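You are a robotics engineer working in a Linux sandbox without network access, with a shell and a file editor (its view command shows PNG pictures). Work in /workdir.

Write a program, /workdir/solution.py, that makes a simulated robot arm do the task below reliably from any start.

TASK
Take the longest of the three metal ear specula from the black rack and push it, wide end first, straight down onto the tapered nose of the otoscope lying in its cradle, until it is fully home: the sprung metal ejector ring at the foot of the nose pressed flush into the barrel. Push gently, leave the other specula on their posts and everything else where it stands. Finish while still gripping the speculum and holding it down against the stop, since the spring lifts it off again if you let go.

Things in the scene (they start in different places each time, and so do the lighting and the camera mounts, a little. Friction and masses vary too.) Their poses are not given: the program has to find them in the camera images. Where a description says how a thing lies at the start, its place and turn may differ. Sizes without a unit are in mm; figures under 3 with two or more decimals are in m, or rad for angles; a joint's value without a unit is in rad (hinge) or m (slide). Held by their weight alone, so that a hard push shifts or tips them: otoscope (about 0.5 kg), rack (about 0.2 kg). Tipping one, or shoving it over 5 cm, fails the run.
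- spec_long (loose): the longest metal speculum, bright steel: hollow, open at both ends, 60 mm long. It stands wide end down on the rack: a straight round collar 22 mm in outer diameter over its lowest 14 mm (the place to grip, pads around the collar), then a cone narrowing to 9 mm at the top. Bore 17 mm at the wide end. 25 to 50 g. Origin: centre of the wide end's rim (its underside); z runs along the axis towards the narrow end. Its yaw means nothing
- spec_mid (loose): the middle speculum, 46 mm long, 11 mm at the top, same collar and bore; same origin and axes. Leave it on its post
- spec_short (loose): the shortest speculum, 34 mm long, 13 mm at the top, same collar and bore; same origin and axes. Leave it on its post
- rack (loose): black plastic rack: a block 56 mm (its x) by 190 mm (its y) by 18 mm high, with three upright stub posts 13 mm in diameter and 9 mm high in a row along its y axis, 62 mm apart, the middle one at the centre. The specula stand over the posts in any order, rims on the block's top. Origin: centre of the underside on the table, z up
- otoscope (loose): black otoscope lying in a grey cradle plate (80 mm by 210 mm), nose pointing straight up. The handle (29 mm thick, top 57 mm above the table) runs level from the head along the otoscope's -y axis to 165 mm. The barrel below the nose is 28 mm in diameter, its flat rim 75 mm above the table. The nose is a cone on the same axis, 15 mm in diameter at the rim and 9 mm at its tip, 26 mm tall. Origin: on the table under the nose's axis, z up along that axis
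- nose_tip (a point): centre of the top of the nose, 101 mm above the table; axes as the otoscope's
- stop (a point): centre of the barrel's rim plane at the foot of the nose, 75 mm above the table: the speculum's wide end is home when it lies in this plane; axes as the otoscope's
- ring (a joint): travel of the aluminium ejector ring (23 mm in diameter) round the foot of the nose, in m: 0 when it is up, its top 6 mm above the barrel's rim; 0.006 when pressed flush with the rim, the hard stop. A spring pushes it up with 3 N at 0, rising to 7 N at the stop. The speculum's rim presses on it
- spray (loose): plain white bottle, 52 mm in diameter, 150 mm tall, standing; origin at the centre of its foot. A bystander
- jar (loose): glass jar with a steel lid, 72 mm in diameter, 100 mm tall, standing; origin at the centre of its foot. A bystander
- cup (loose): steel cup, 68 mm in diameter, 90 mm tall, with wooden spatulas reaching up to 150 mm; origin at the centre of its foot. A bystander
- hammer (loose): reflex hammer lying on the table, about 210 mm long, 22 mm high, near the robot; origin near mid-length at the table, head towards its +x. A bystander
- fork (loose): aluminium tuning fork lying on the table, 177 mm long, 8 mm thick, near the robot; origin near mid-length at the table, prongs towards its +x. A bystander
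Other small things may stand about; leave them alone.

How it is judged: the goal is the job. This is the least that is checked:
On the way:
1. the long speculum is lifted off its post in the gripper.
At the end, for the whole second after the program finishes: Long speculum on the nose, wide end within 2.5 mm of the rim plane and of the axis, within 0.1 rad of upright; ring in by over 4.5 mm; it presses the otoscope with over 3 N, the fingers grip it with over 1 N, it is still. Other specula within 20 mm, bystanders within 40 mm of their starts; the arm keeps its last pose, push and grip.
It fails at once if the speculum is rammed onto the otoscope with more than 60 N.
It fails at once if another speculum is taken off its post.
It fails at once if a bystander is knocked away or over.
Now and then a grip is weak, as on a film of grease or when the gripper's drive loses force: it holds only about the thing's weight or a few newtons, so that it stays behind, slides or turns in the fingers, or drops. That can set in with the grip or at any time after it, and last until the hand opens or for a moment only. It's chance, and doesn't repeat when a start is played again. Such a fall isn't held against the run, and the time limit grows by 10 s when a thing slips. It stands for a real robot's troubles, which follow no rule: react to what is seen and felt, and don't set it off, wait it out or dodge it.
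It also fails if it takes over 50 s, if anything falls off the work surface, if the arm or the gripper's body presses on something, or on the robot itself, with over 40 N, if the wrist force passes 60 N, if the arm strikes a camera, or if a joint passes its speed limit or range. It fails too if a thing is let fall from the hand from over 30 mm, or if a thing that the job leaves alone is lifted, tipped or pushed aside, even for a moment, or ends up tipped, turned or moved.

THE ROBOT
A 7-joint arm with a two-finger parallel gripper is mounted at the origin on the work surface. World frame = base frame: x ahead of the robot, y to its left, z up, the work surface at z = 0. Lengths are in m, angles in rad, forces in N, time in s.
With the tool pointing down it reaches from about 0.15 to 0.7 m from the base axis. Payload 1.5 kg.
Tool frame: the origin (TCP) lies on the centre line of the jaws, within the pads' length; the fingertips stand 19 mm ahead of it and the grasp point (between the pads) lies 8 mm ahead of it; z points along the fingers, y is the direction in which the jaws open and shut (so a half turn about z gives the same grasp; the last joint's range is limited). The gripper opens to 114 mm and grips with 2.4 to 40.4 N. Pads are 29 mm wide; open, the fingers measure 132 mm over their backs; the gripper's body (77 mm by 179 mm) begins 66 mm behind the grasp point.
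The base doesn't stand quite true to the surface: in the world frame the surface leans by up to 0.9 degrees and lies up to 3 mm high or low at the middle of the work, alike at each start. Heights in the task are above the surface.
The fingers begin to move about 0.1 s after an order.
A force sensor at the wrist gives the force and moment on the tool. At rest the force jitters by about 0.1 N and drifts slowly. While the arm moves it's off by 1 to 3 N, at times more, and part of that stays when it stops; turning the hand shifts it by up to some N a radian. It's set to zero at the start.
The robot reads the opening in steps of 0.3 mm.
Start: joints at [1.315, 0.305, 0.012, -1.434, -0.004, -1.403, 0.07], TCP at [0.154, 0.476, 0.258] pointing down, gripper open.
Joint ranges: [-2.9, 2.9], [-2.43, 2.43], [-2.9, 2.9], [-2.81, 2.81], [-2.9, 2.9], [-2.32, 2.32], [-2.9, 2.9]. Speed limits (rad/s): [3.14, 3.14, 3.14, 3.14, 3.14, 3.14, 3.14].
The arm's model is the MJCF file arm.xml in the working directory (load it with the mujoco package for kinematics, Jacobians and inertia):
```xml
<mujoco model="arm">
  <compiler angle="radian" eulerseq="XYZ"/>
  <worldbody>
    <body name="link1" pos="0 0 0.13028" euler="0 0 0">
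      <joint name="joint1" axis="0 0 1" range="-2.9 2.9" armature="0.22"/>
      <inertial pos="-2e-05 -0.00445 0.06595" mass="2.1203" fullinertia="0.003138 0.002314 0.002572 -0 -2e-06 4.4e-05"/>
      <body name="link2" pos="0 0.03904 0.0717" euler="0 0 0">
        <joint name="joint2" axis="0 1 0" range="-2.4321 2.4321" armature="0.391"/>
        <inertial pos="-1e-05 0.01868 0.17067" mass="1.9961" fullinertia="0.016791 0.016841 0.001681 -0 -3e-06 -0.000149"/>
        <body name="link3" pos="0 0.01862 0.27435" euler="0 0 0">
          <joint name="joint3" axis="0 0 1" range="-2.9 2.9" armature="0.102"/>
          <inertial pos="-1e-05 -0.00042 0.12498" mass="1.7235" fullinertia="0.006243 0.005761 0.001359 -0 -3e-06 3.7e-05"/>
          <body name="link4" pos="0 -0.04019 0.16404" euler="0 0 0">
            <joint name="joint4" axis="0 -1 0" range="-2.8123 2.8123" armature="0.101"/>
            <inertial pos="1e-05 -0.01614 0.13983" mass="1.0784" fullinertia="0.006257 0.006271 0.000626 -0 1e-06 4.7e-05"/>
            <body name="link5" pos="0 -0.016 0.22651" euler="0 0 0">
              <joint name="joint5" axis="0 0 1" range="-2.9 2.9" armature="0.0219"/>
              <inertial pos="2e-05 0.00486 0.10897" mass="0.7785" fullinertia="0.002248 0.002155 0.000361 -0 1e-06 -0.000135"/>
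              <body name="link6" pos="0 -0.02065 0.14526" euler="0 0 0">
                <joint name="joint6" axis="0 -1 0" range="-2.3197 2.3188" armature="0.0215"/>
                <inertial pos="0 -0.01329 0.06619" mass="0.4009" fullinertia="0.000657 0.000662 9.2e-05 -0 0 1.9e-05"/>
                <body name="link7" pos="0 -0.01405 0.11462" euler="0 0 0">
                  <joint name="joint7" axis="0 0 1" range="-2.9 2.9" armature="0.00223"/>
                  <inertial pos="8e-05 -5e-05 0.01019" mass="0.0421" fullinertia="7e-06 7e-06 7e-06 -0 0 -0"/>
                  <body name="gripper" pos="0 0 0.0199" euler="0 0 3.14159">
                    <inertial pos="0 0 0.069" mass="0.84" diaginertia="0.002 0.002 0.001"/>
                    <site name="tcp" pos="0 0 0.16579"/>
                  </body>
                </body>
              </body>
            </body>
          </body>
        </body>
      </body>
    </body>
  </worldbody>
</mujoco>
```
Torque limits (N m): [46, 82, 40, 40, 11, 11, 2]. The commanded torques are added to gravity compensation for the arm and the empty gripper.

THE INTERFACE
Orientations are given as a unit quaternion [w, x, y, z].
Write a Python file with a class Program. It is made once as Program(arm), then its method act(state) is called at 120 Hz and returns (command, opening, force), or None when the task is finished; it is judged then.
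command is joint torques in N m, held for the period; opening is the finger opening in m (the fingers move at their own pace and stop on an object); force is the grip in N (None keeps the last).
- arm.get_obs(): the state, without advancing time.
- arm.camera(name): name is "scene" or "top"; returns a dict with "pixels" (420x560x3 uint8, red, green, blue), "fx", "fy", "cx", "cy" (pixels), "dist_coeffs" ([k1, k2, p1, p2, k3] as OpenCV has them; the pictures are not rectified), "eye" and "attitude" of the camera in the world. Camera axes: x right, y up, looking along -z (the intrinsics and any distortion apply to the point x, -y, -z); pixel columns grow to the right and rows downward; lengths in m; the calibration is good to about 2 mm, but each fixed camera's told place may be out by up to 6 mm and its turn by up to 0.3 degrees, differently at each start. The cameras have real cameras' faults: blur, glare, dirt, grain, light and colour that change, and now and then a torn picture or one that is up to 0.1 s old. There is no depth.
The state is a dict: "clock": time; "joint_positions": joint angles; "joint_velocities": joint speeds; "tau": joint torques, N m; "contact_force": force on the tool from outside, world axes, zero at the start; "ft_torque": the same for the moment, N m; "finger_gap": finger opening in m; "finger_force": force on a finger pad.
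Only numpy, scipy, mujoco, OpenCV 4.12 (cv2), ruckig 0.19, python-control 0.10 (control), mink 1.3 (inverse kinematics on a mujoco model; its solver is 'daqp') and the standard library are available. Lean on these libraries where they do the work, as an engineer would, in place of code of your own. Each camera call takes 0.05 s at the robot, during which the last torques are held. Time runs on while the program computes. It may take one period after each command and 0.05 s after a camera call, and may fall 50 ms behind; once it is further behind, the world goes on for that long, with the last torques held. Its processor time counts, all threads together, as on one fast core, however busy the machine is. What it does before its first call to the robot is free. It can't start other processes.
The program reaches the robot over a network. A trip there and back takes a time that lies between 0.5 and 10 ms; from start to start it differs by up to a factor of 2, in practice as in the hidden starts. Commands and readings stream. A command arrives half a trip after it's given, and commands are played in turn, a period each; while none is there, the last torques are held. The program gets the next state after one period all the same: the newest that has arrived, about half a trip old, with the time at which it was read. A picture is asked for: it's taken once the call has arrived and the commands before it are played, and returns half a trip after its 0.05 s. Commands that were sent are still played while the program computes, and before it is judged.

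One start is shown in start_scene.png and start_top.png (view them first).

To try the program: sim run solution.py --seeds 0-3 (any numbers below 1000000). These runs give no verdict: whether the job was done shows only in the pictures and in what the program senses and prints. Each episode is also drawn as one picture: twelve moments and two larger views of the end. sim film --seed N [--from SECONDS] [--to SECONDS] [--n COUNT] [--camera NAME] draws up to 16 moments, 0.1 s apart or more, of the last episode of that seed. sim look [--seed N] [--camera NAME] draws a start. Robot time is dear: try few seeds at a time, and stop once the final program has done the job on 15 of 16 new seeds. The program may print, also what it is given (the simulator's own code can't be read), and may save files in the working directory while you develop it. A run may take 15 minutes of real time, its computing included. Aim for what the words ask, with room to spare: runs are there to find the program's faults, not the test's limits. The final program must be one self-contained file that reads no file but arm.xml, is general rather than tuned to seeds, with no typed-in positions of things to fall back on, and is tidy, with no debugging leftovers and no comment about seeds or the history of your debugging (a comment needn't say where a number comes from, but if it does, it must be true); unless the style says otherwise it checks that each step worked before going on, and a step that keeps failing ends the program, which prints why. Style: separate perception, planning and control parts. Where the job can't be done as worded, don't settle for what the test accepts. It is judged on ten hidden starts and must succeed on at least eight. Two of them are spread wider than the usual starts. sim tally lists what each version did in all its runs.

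View /workdir/start_scene.png

View /workdir/start_top.png

```bash
cd /workdir; ls -la; cat arm.xml | head -5; sim --help; sim run --help; sim look --help; sim film --help; nproc; python -V
```

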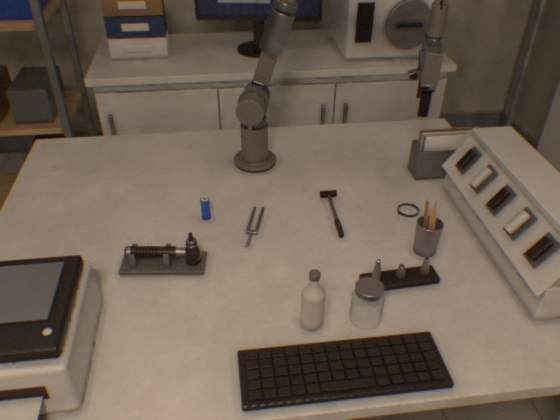

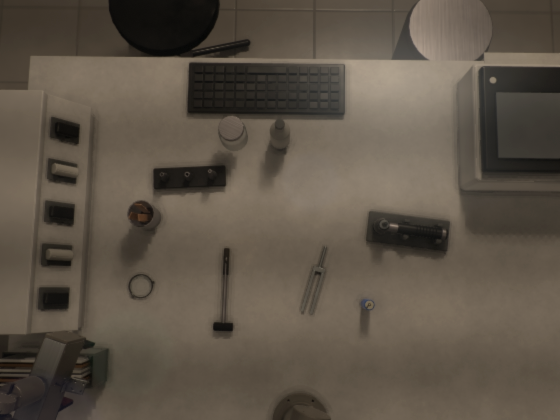

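```text
total 496
drwxr-xr-x  3 agent agent   4096 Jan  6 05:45 .
drwxr-xr-x 23 root  root    4096 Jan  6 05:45 ..
-rw-r--r--  1 agent agent   2403 Jan  1  1970 arm.xml
drwxr-xr-x  2 agent agent   4096 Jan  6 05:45 pics
-rw-r--r--  1 agent agent 283358 Jan  1  1970 start_scene.png
-rw-r--r--  1 agent agent 201148 Jan  1  1970 start_top.png
<mujoco model="arm">
  <compiler angle="radian" eulerseq="XYZ"/>
  <worldbody>
    <body name="link1" pos="0 0 0.13028" euler="0 0 0">
      <joint name="joint1" axis="0 0 1" range="-2.9 2.9" armature="0.22"/>
usage: sim [-h] {run,look,film,tally} ...

positional arguments:
  {run,look,film,tally}

options:
  -h, --help            show this help message and exit
usage: sim run [-h] [--seeds SEEDS] [--film] program

positional arguments:
  program

options:
  -h, --help     show this help message and exit
  --seeds SEEDS
  --film
usage: sim look [-h] [--seed SEED] [--camera CAMERA]

options:
  -h, --help       show this help message and exit
  --seed SEED
  --camera CAMERA
usage: sim film [-h] [--seed SEED] [--from START] [--to STOP] [--n N]
                [--camera CAMERA]

options:
  -h, --help       show this help message and exit
  --seed SEED
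  --from START
  --to STOP
  --n N
  --camera CAMERA
4
Python 3.13.15
```

```bash
cd /workdir; for s in 1 2 3; do sim look --seed $s; done; ls pics; sim tally; python -c "import matplotlib; print('mpl')"; pip list 2>/dev/null
```

```text
picture: /workdir/pics/look_1.png
picture: /workdir/pics/look_2.png
picture: /workdir/pics/look_3.png
look_1.png
look_2.png
look_3.png
no runs yet
mpl
```

View /workdir/pics/look_1.png

View /workdir/pics/look_2.png

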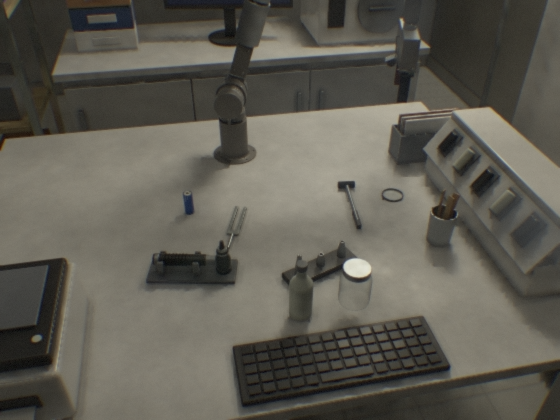

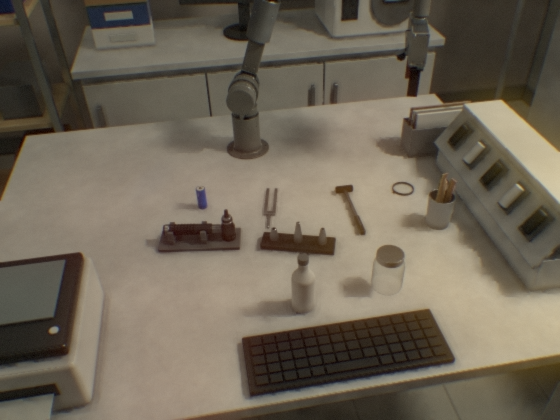

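```bash
cd /workdir; mkdir -p data; cat > cap.py <<'E'
import numpy as np, pickle, time, os, glob
class Program:
    def __init__(s, arm):
        s.arm=arm
        out={'obs':arm.get_obs(),'scene':[], 'top':[]}
        for i in range(5):
            for n in ('scene','top'):
                c=arm.camera(n); out[n].append(c)
        out['obs2']=arm.get_obs()
        n=len(glob.glob('/workdir/data/cap_*'))
        fn='/workdir/data/cap_%d.pkl'%time.time_ns()
        pickle.dump(out,open(fn,'wb'))
        print(fn)
        print(out['obs'],out['obs2'])
        for n in ('scene','top'): print({k:v for k,v in out[n][0].items() if k!='pixels'})
    def act(s,st): return None
E
time sim run cap.py --seeds 0-1; ls data pics
```

```text
seed 0: ran (1.84 s)
  peaks (forces smoothed over 0.04 s; joint_speed as a share of its limit): {'wrist_N': 1.36, 'joint_speed': 0.05}
  printed:
    /workdir/data/cap_1799214370540594228.pkl
    {'clock': 0.0, 'joint_positions': array([ 1.31669767e+00,  3.09093856e-01,  1.44174260e-02, -1.43852655e+00,
            6.44682331e-04, -1.40006907e+00,  6.96856692e-02]), 'joint_velocities': array([-7.78091119e-04, -3.28675594e-04, -6.46142127e-04, -1.17341621e-05,
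            3.48096654e-04,  1.19246115e-03,  1.18108724e-04]), 'tau': array([-2.61051893e-01, -1.52210988e+01, -6.99840378e-01,  8.30726990e+00,
           -3.41860209e-01, -1.45959962e-02,  3.01934450e-02]), 'contact_force': array([0., 0., 0.]), 'ft_torque': array([-0.00199967, -0.00129346, -0.00300783]), 'finger_force': 0.0, 'finger_gap': 0.11436500000000001} {'clock': 0.5417, 'joint_positions': array([ 1.31700355e+00,  3.09507062e-01,  1.45691349e-02, -1.43887077e+00,
            1.13962410e-03, -1.39994174e+00,  6.96780213e-02]), 'joint_velocities': array([-3.63921576e-04, -2.50847926e-05, -3.57379522e-04, -4.65734111e-04,
           -7.91260974e-05, -1.04820733e-03,  3.33874688e-04]), 'tau': array([ -0.17354963, -15.72981088,  -0.7297496 ,   8.61700012,
            -0.41839865,  -0.02076176,   0.04730312]), 'contact_force': array([-0.64077346, -0.01367847, -1.86254086]), 'ft_torque': array([-0.00903495,  0.03482998,  0.01037663]), 'finger_force': 0.0, 'finger_gap': 0.11436500000000001}
    {'fx': 532.35, 'fy': 532.35, 'cx': 284.8666666666667, 'cy': 227.0, 'dist_coeffs': array([-0.0055,  0.    ,  0.    ,  0.    ,  0.    ]), 'eye': array([ 1.51317556, -0.1300516 ,  0.90497836]), 'attitude': array([0.6920883 , 0.33171055, 0.27594725, 0.5786493 ])}
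    {'fx': 535.5583333333334, 'fy': 534.8816666666668, 'cx': 279.03333333333336, 'cy': 215.23999999999998, 'dist_coeffs': array([0., 0., 0., 0., 0.]), 'eye': array([0.34211486, 0.04174373, 1.3697492 ]), 'attitude': array([-0.70289886, -0.04782783,  0.05017099,  0.70790435])}
seed 1: ran (1.87 s)
  peaks (forces smoothed over 0.04 s; joint_speed as a share of its limit): {'wrist_N': 1.36, 'joint_speed': 0.04}
  printed:
    /workdir/data/cap_1799214369607769541.pkl
    {'clock': 0.0, 'joint_positions': array([ 1.31673245e+00,  3.09125728e-01,  1.43689245e-02, -1.43856117e+00,
            6.54506790e-04, -1.39997708e+00,  6.96169272e-02]), 'joint_velocities': array([-6.64867072e-04, -4.11270524e-05,  8.31085479e-04,  6.58093751e-04,
            4.45288939e-04,  6.04739945e-04,  3.39935271e-04]), 'tau': array([-2.56631489e-01, -1.51882068e+01, -6.84027994e-01,  8.34642415e+00,
           -3.12560432e-01, -1.96316347e-03,  2.96784448e-02]), 'contact_force': array([0., 0., 0.]), 'ft_torque': array([ 0.00296815, -0.006791  ,  0.00200919]), 'finger_force': 0.0, 'finger_gap': 0.11436500000000001} {'clock': 0.5667, 'joint_positions': array([ 1.31702641e+00,  3.09493382e-01,  1.46335639e-02, -1.43889788e+00,
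            1.28833486e-03, -1.40009241e+00,  6.96068975e-02]), 'joint_velocities': array([-4.40198321e-04, -2.99284224e-04,  2.56624119e-04,  7.37534926e-04,
           -8.00661956e-04, -1.32746081e-04, -6.82116992e-05]), 'tau': array([-2.11628224e-01, -1.57235674e+01, -7.14079117e-01,  8.61651734e+00,
           -3.99937731e-01, -3.39147651e-02,  5.48064784e-03]), 'contact_force': array([-0.04082944,  0.36571012, -0.84142344]), 'ft_torque': array([-0.00064996,  0.03115848,  0.01322599]), 'finger_force': 0.0, 'finger_gap': 0.11436500000000001}
    {'fx': 532.35, 'fy': 532.35, 'cx': 284.8666666666667, 'cy': 227.0, 'dist_coeffs': array([-0.0055,  0.    ,  0.    ,  0.    ,  0.    ]), 'eye': array([ 1.51548197, -0.15151728,  0.86660043]), 'attitude': array([0.69570261, 0.34331487, 0.27673965, 0.56705198])}
    {'fx': 535.5583333333334, 'fy': 534.8816666666668, 'cx': 279.03333333333336, 'cy': 215.23999999999998, 'dist_coeffs': array([0., 0., 0., 0., 0.]), 'eye': array([0.3248774 , 0.0523449 , 1.39101473]), 'attitude': array([-0.69805536, -0.0521852 ,  0.05119285,  0.7123024 ])}
2 run
data:
cap_1799214369607769541.pkl
cap_1799214370540594228.pkl

pics:
look_1.png
look_2.png
look_3.png

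real	0m5.170s
user	0m0.023s
sys	0m0.004s
```

```bash
cd /workdir; rm data/*; sed -i '/print(out/d;/for n in (.scene.,.top.): print/d;s/range(5)/range(4)/' cap.py
cat > ren.py <<'E'
import sys,re,os
seed=None
for l in sys.stdin:
    m=re.match(r'seed (\d+)',l)
    if m: seed=int(m[1])
    m=re.search(r'(/workdir/data/(\w+?)_\d{12,}\.pkl)',l)
    if m: os.rename(m[1],f'/workdir/data/{m[2]}{seed}.pkl')
    else: print(l,end='')
E
sim run cap.py --seeds 0-23 | python ren.py | grep -c ran; 
cat > mont.py <<'E'
import pickle,numpy as np,cv2
for n in ('scene','top'):
  for k in range(2):
    ims=[pickle.load(open(f'data/cap{s}.pkl','rb'))[n][0]['pixels'] for s in range(12*k,12*k+12)]
    m=np.vstack([np.hstack(ims[i*3:i*3+3]) for i in range(4)])
    cv2.imwrite(f'pics/m_{n}{k}.png',m[...,::-1])
E
python mont.py
```

View /workdir/pics/m_top0.png

View /workdir/pics/m_scene0.png

```text
24
```

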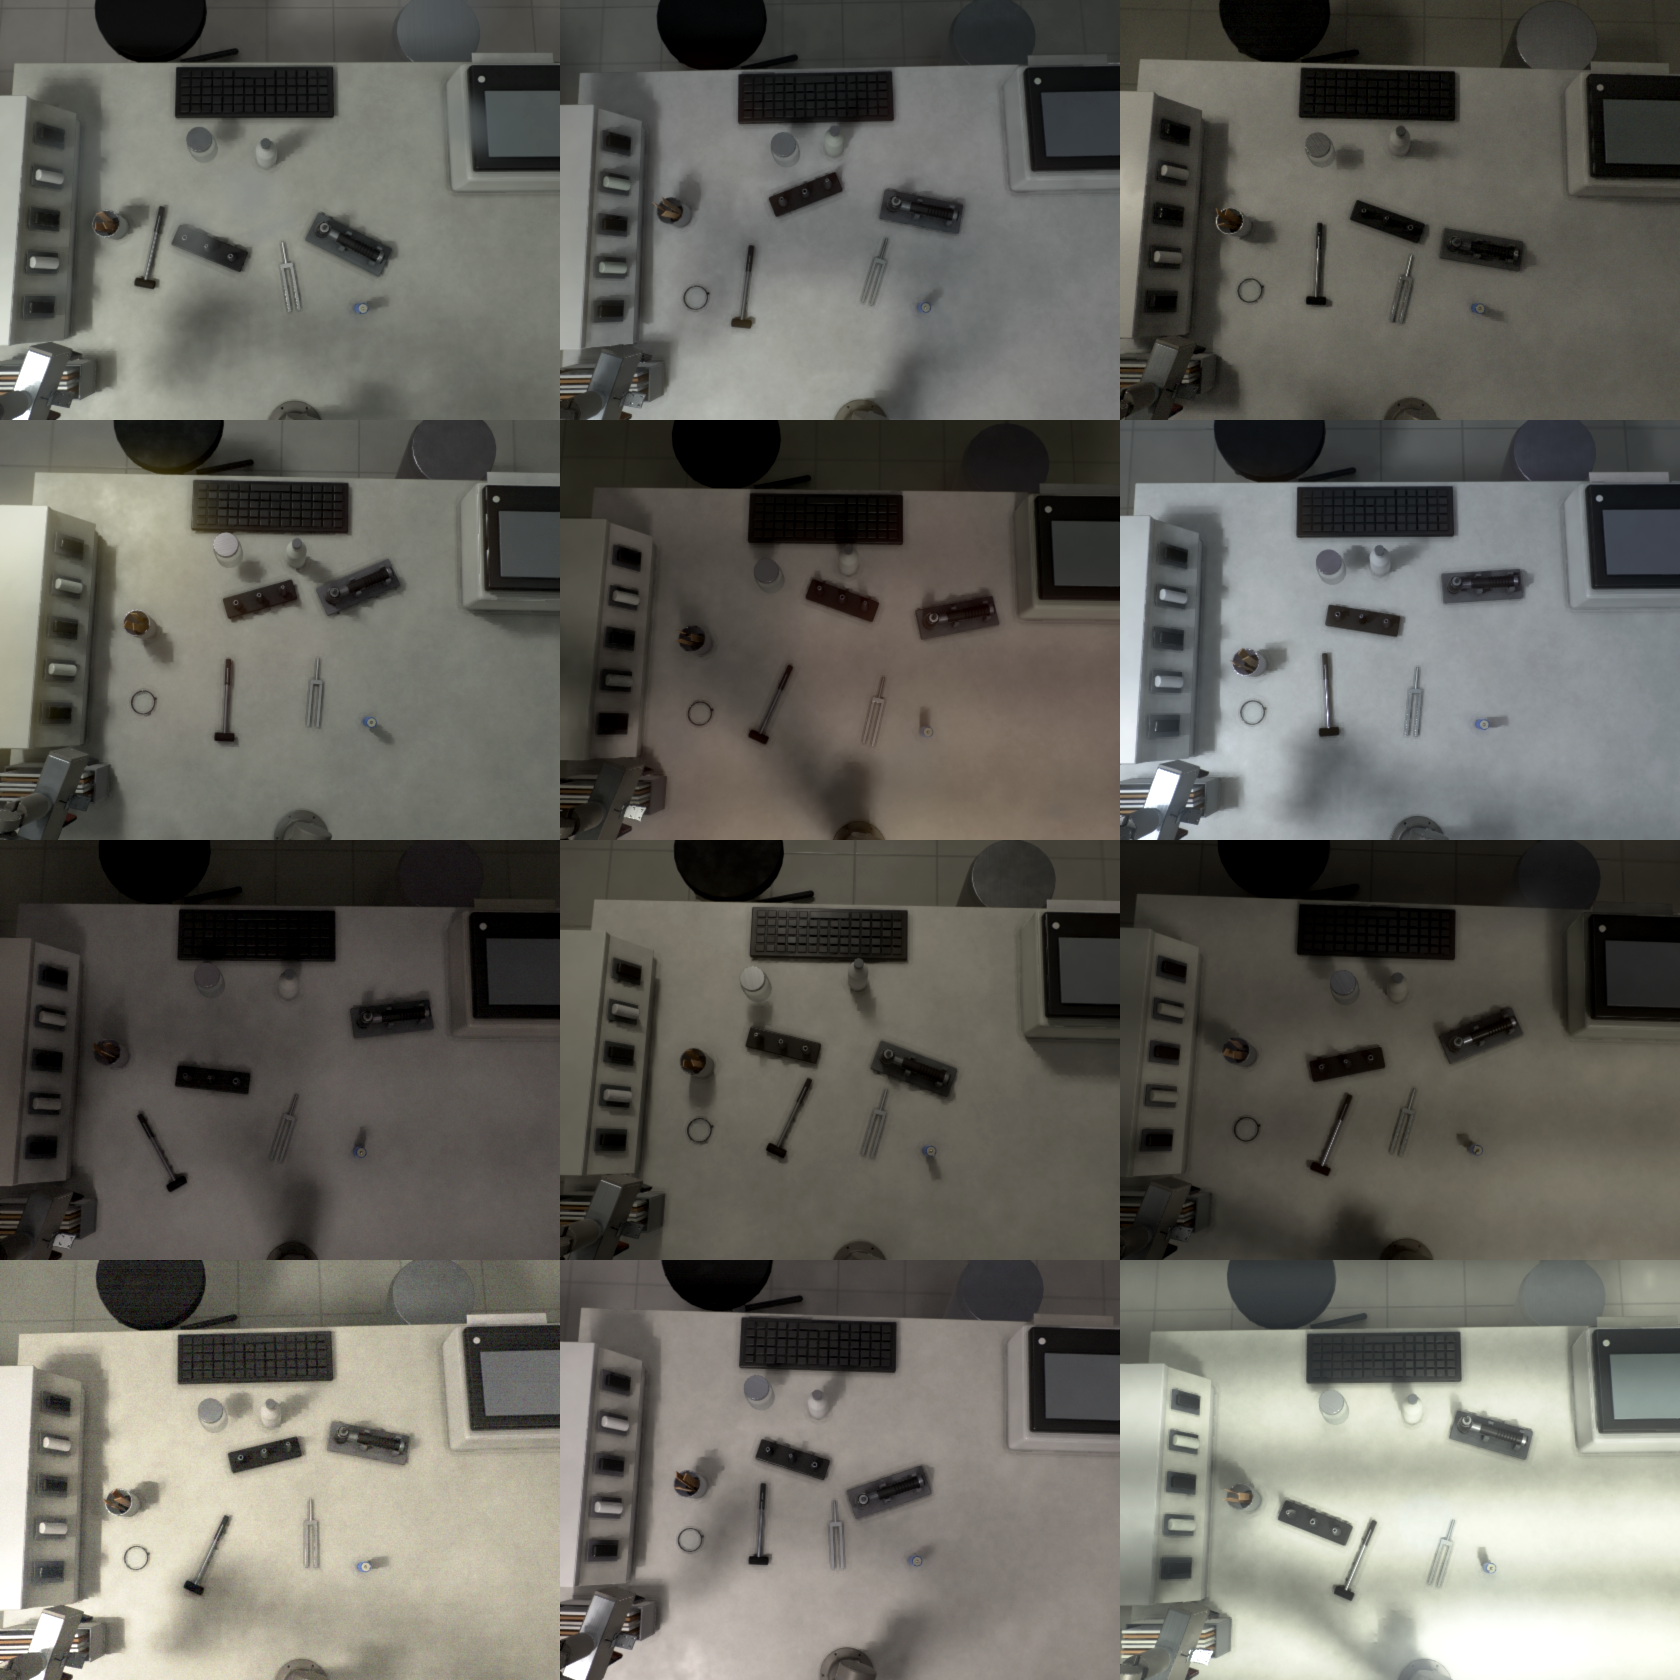

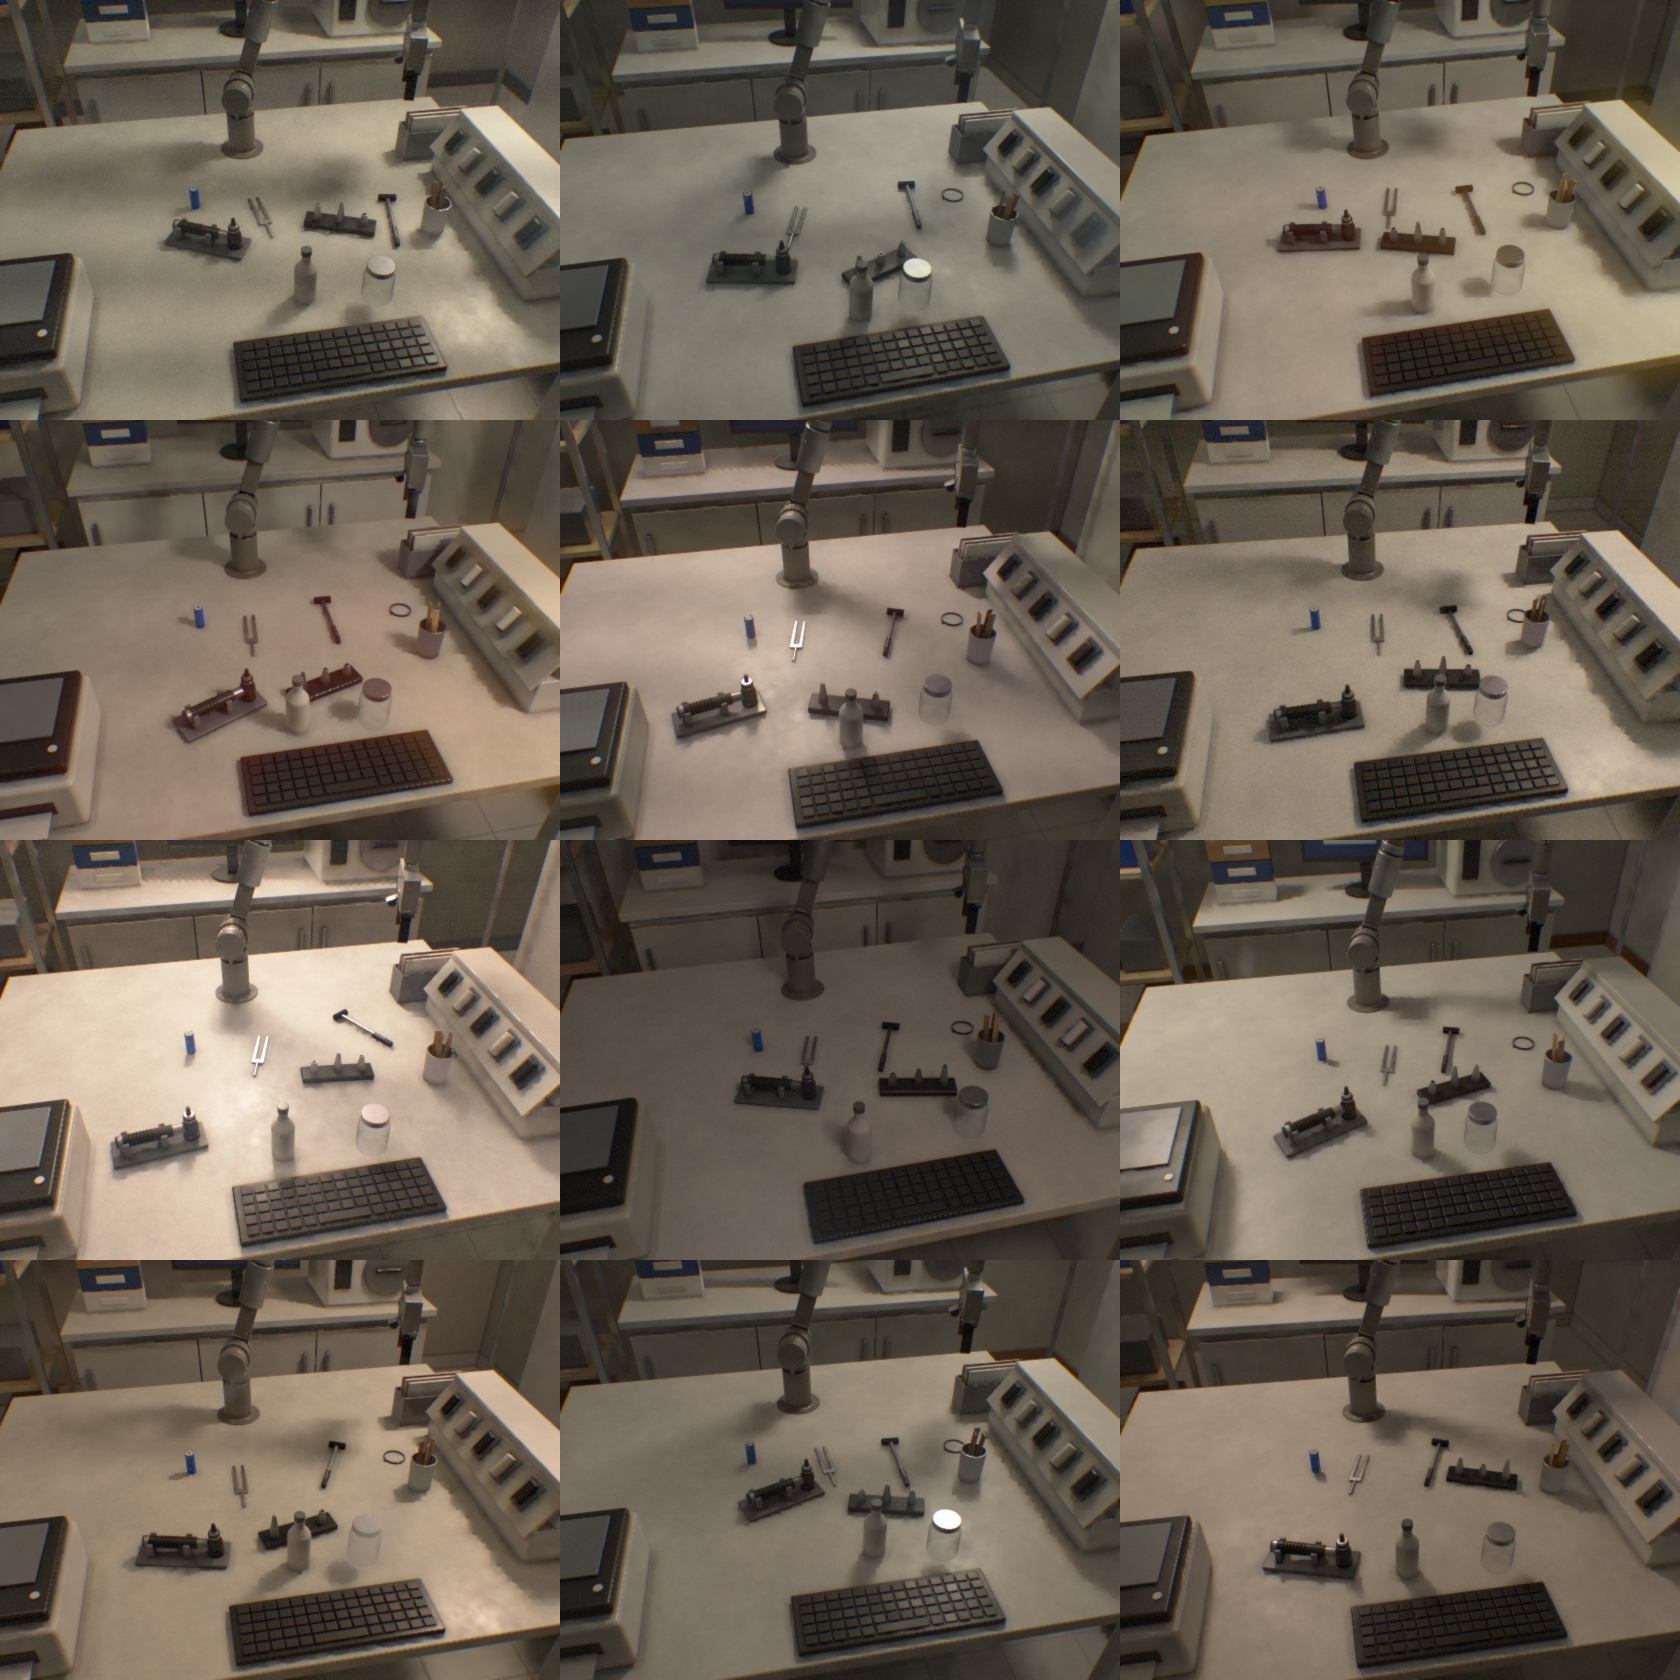

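```bash
cd /workdir; cat > z.py <<'E'
import pickle,numpy as np,cv2,sys
def L(s,n):
    d=pickle.load(open(f'data/cap{s}.pkl','rb'))[n]
    return np.median([c['pixels'] for c in d],0)
rows=[]
for s,(a,b) in {0:((160,190),(150,185)),5:((190,130),(135,220)),6:((165,145),(100,185)),9:((200,140),(120,230))}.items():
    t=L(s,'top')[a[1]:a[1]+120,a[0]:a[0]+270]; c=L(s,'scene')[b[1]:b[1]+120,b[0]:b[0]+280]
    r=[]
    for i in (t,c):
        i=np.clip((i/np.percentile(i,95))**.7*235,0,255).astype(np.uint8)
        r.append(cv2.resize(i,None,fx=3.5,fy=3.5,interpolation=cv2.INTER_CUBIC))
    rows.append(np.hstack(r))
cv2.imwrite('pics/z.png',np.vstack(rows)[...,::-1])
for s in range(6):
  for n in ('top','scene'):
    d=pickle.load(open(f'data/cap{s}.pkl','rb'))[n]
    g=[cv2.cvtColor(c['pixels'],cv2.COLOR_RGB2GRAY).astype(np.float32) for c in d]
    print(s,n,[round(x.mean(),1) for x in g],[np.round(cv2.phaseCorrelate(g[0],x)[0],2).tolist() for x in g[1:]],np.std(g[0]-g[1]).round(1),d[0]['eye'].round(3), np.ptp([c['eye'] for c in d],axis=0).max())
E
python z.py
```

View /workdir/pics/z.png

```text
0 top [np.float32(105.7), np.float32(105.7), np.float32(99.6), np.float32(105.7)] [[0.04, -0.0], [0.02, 0.06], [0.03, -0.0]] 0.8 [0.342 0.042 1.37 ] 0.0
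0 scene [np.float32(104.9), np.float32(100.8), np.float32(94.7), np.float32(103.0)] [[0.01, 0.01], [-0.01, 0.02], [0.01, 0.02]] 8.7 [ 1.513 -0.13   0.905] 0.0
1 top [np.float32(96.6), np.float32(96.6), np.float32(96.6), np.float32(79.5)] [[0.0, 0.01], [0.01, 0.04], [-0.0, 0.03]] 0.7 [0.325 0.052 1.391] 0.0
1 scene [np.float32(92.5), np.float32(109.9), np.float32(92.5), np.float32(92.7)] [[0.0, 0.0], [0.0, 0.01], [-0.0, 0.0]] 6.9 [ 1.515 -0.152  0.867] 0.0
2 top [np.float32(75.3), np.float32(75.6), np.float32(77.9), np.float32(75.2)] [[-0.01, -0.03], [-0.01, -0.02], [-0.01, -0.01]] 2.2 [0.336 0.069 1.396] 0.0
2 scene [np.float32(103.3), np.float32(53.6), np.float32(88.3), np.float32(94.2)] [[0.01, 0.01], [0.0, 0.0], [0.0, 0.01]] 18.7 [ 1.532 -0.124  0.89 ] 0.0
3 top [np.float32(103.9), np.float32(99.8), np.float32(103.9), np.float32(103.9)] [[-0.01, -0.01], [-0.01, 0.01], [-0.03, 0.0]] 1.5 [0.349 0.053 1.397] 0.0
3 scene [np.float32(101.6), np.float32(101.8), np.float32(93.8), np.float32(101.6)] [[-0.01, -0.0], [0.0, 0.0], [-0.0, 0.01]] 2.7 [ 1.532 -0.139  0.892] 0.0
4 top [np.float32(67.7), np.float32(86.2), np.float32(85.5), np.float32(85.9)] [[0.01, -0.05], [0.01, 0.01], [-0.01, -0.02]] 7.0 [0.326 0.039 1.394] 0.0
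4 scene [np.float32(102.1), np.float32(90.4), np.float32(73.3), np.float32(101.9)] [[0.01, 0.0], [0.01, -0.0], [0.0, 0.01]] 6.3 [ 1.529 -0.114  0.891] 0.0
5 top [np.float32(117.1), np.float32(85.9), np.float32(101.5), np.float32(106.9)] [[-0.0, -0.02], [-0.02, 0.04], [-0.02, -0.01]] 10.0 [0.335 0.064 1.382] 0.0
5 scene [np.float32(101.1), np.float32(82.9), np.float32(88.8), np.float32(88.7)] [[-0.0, -0.01], [0.0, 0.01], [-0.01, 0.01]] 7.8 [ 1.519 -0.142  0.891] 0.0
```

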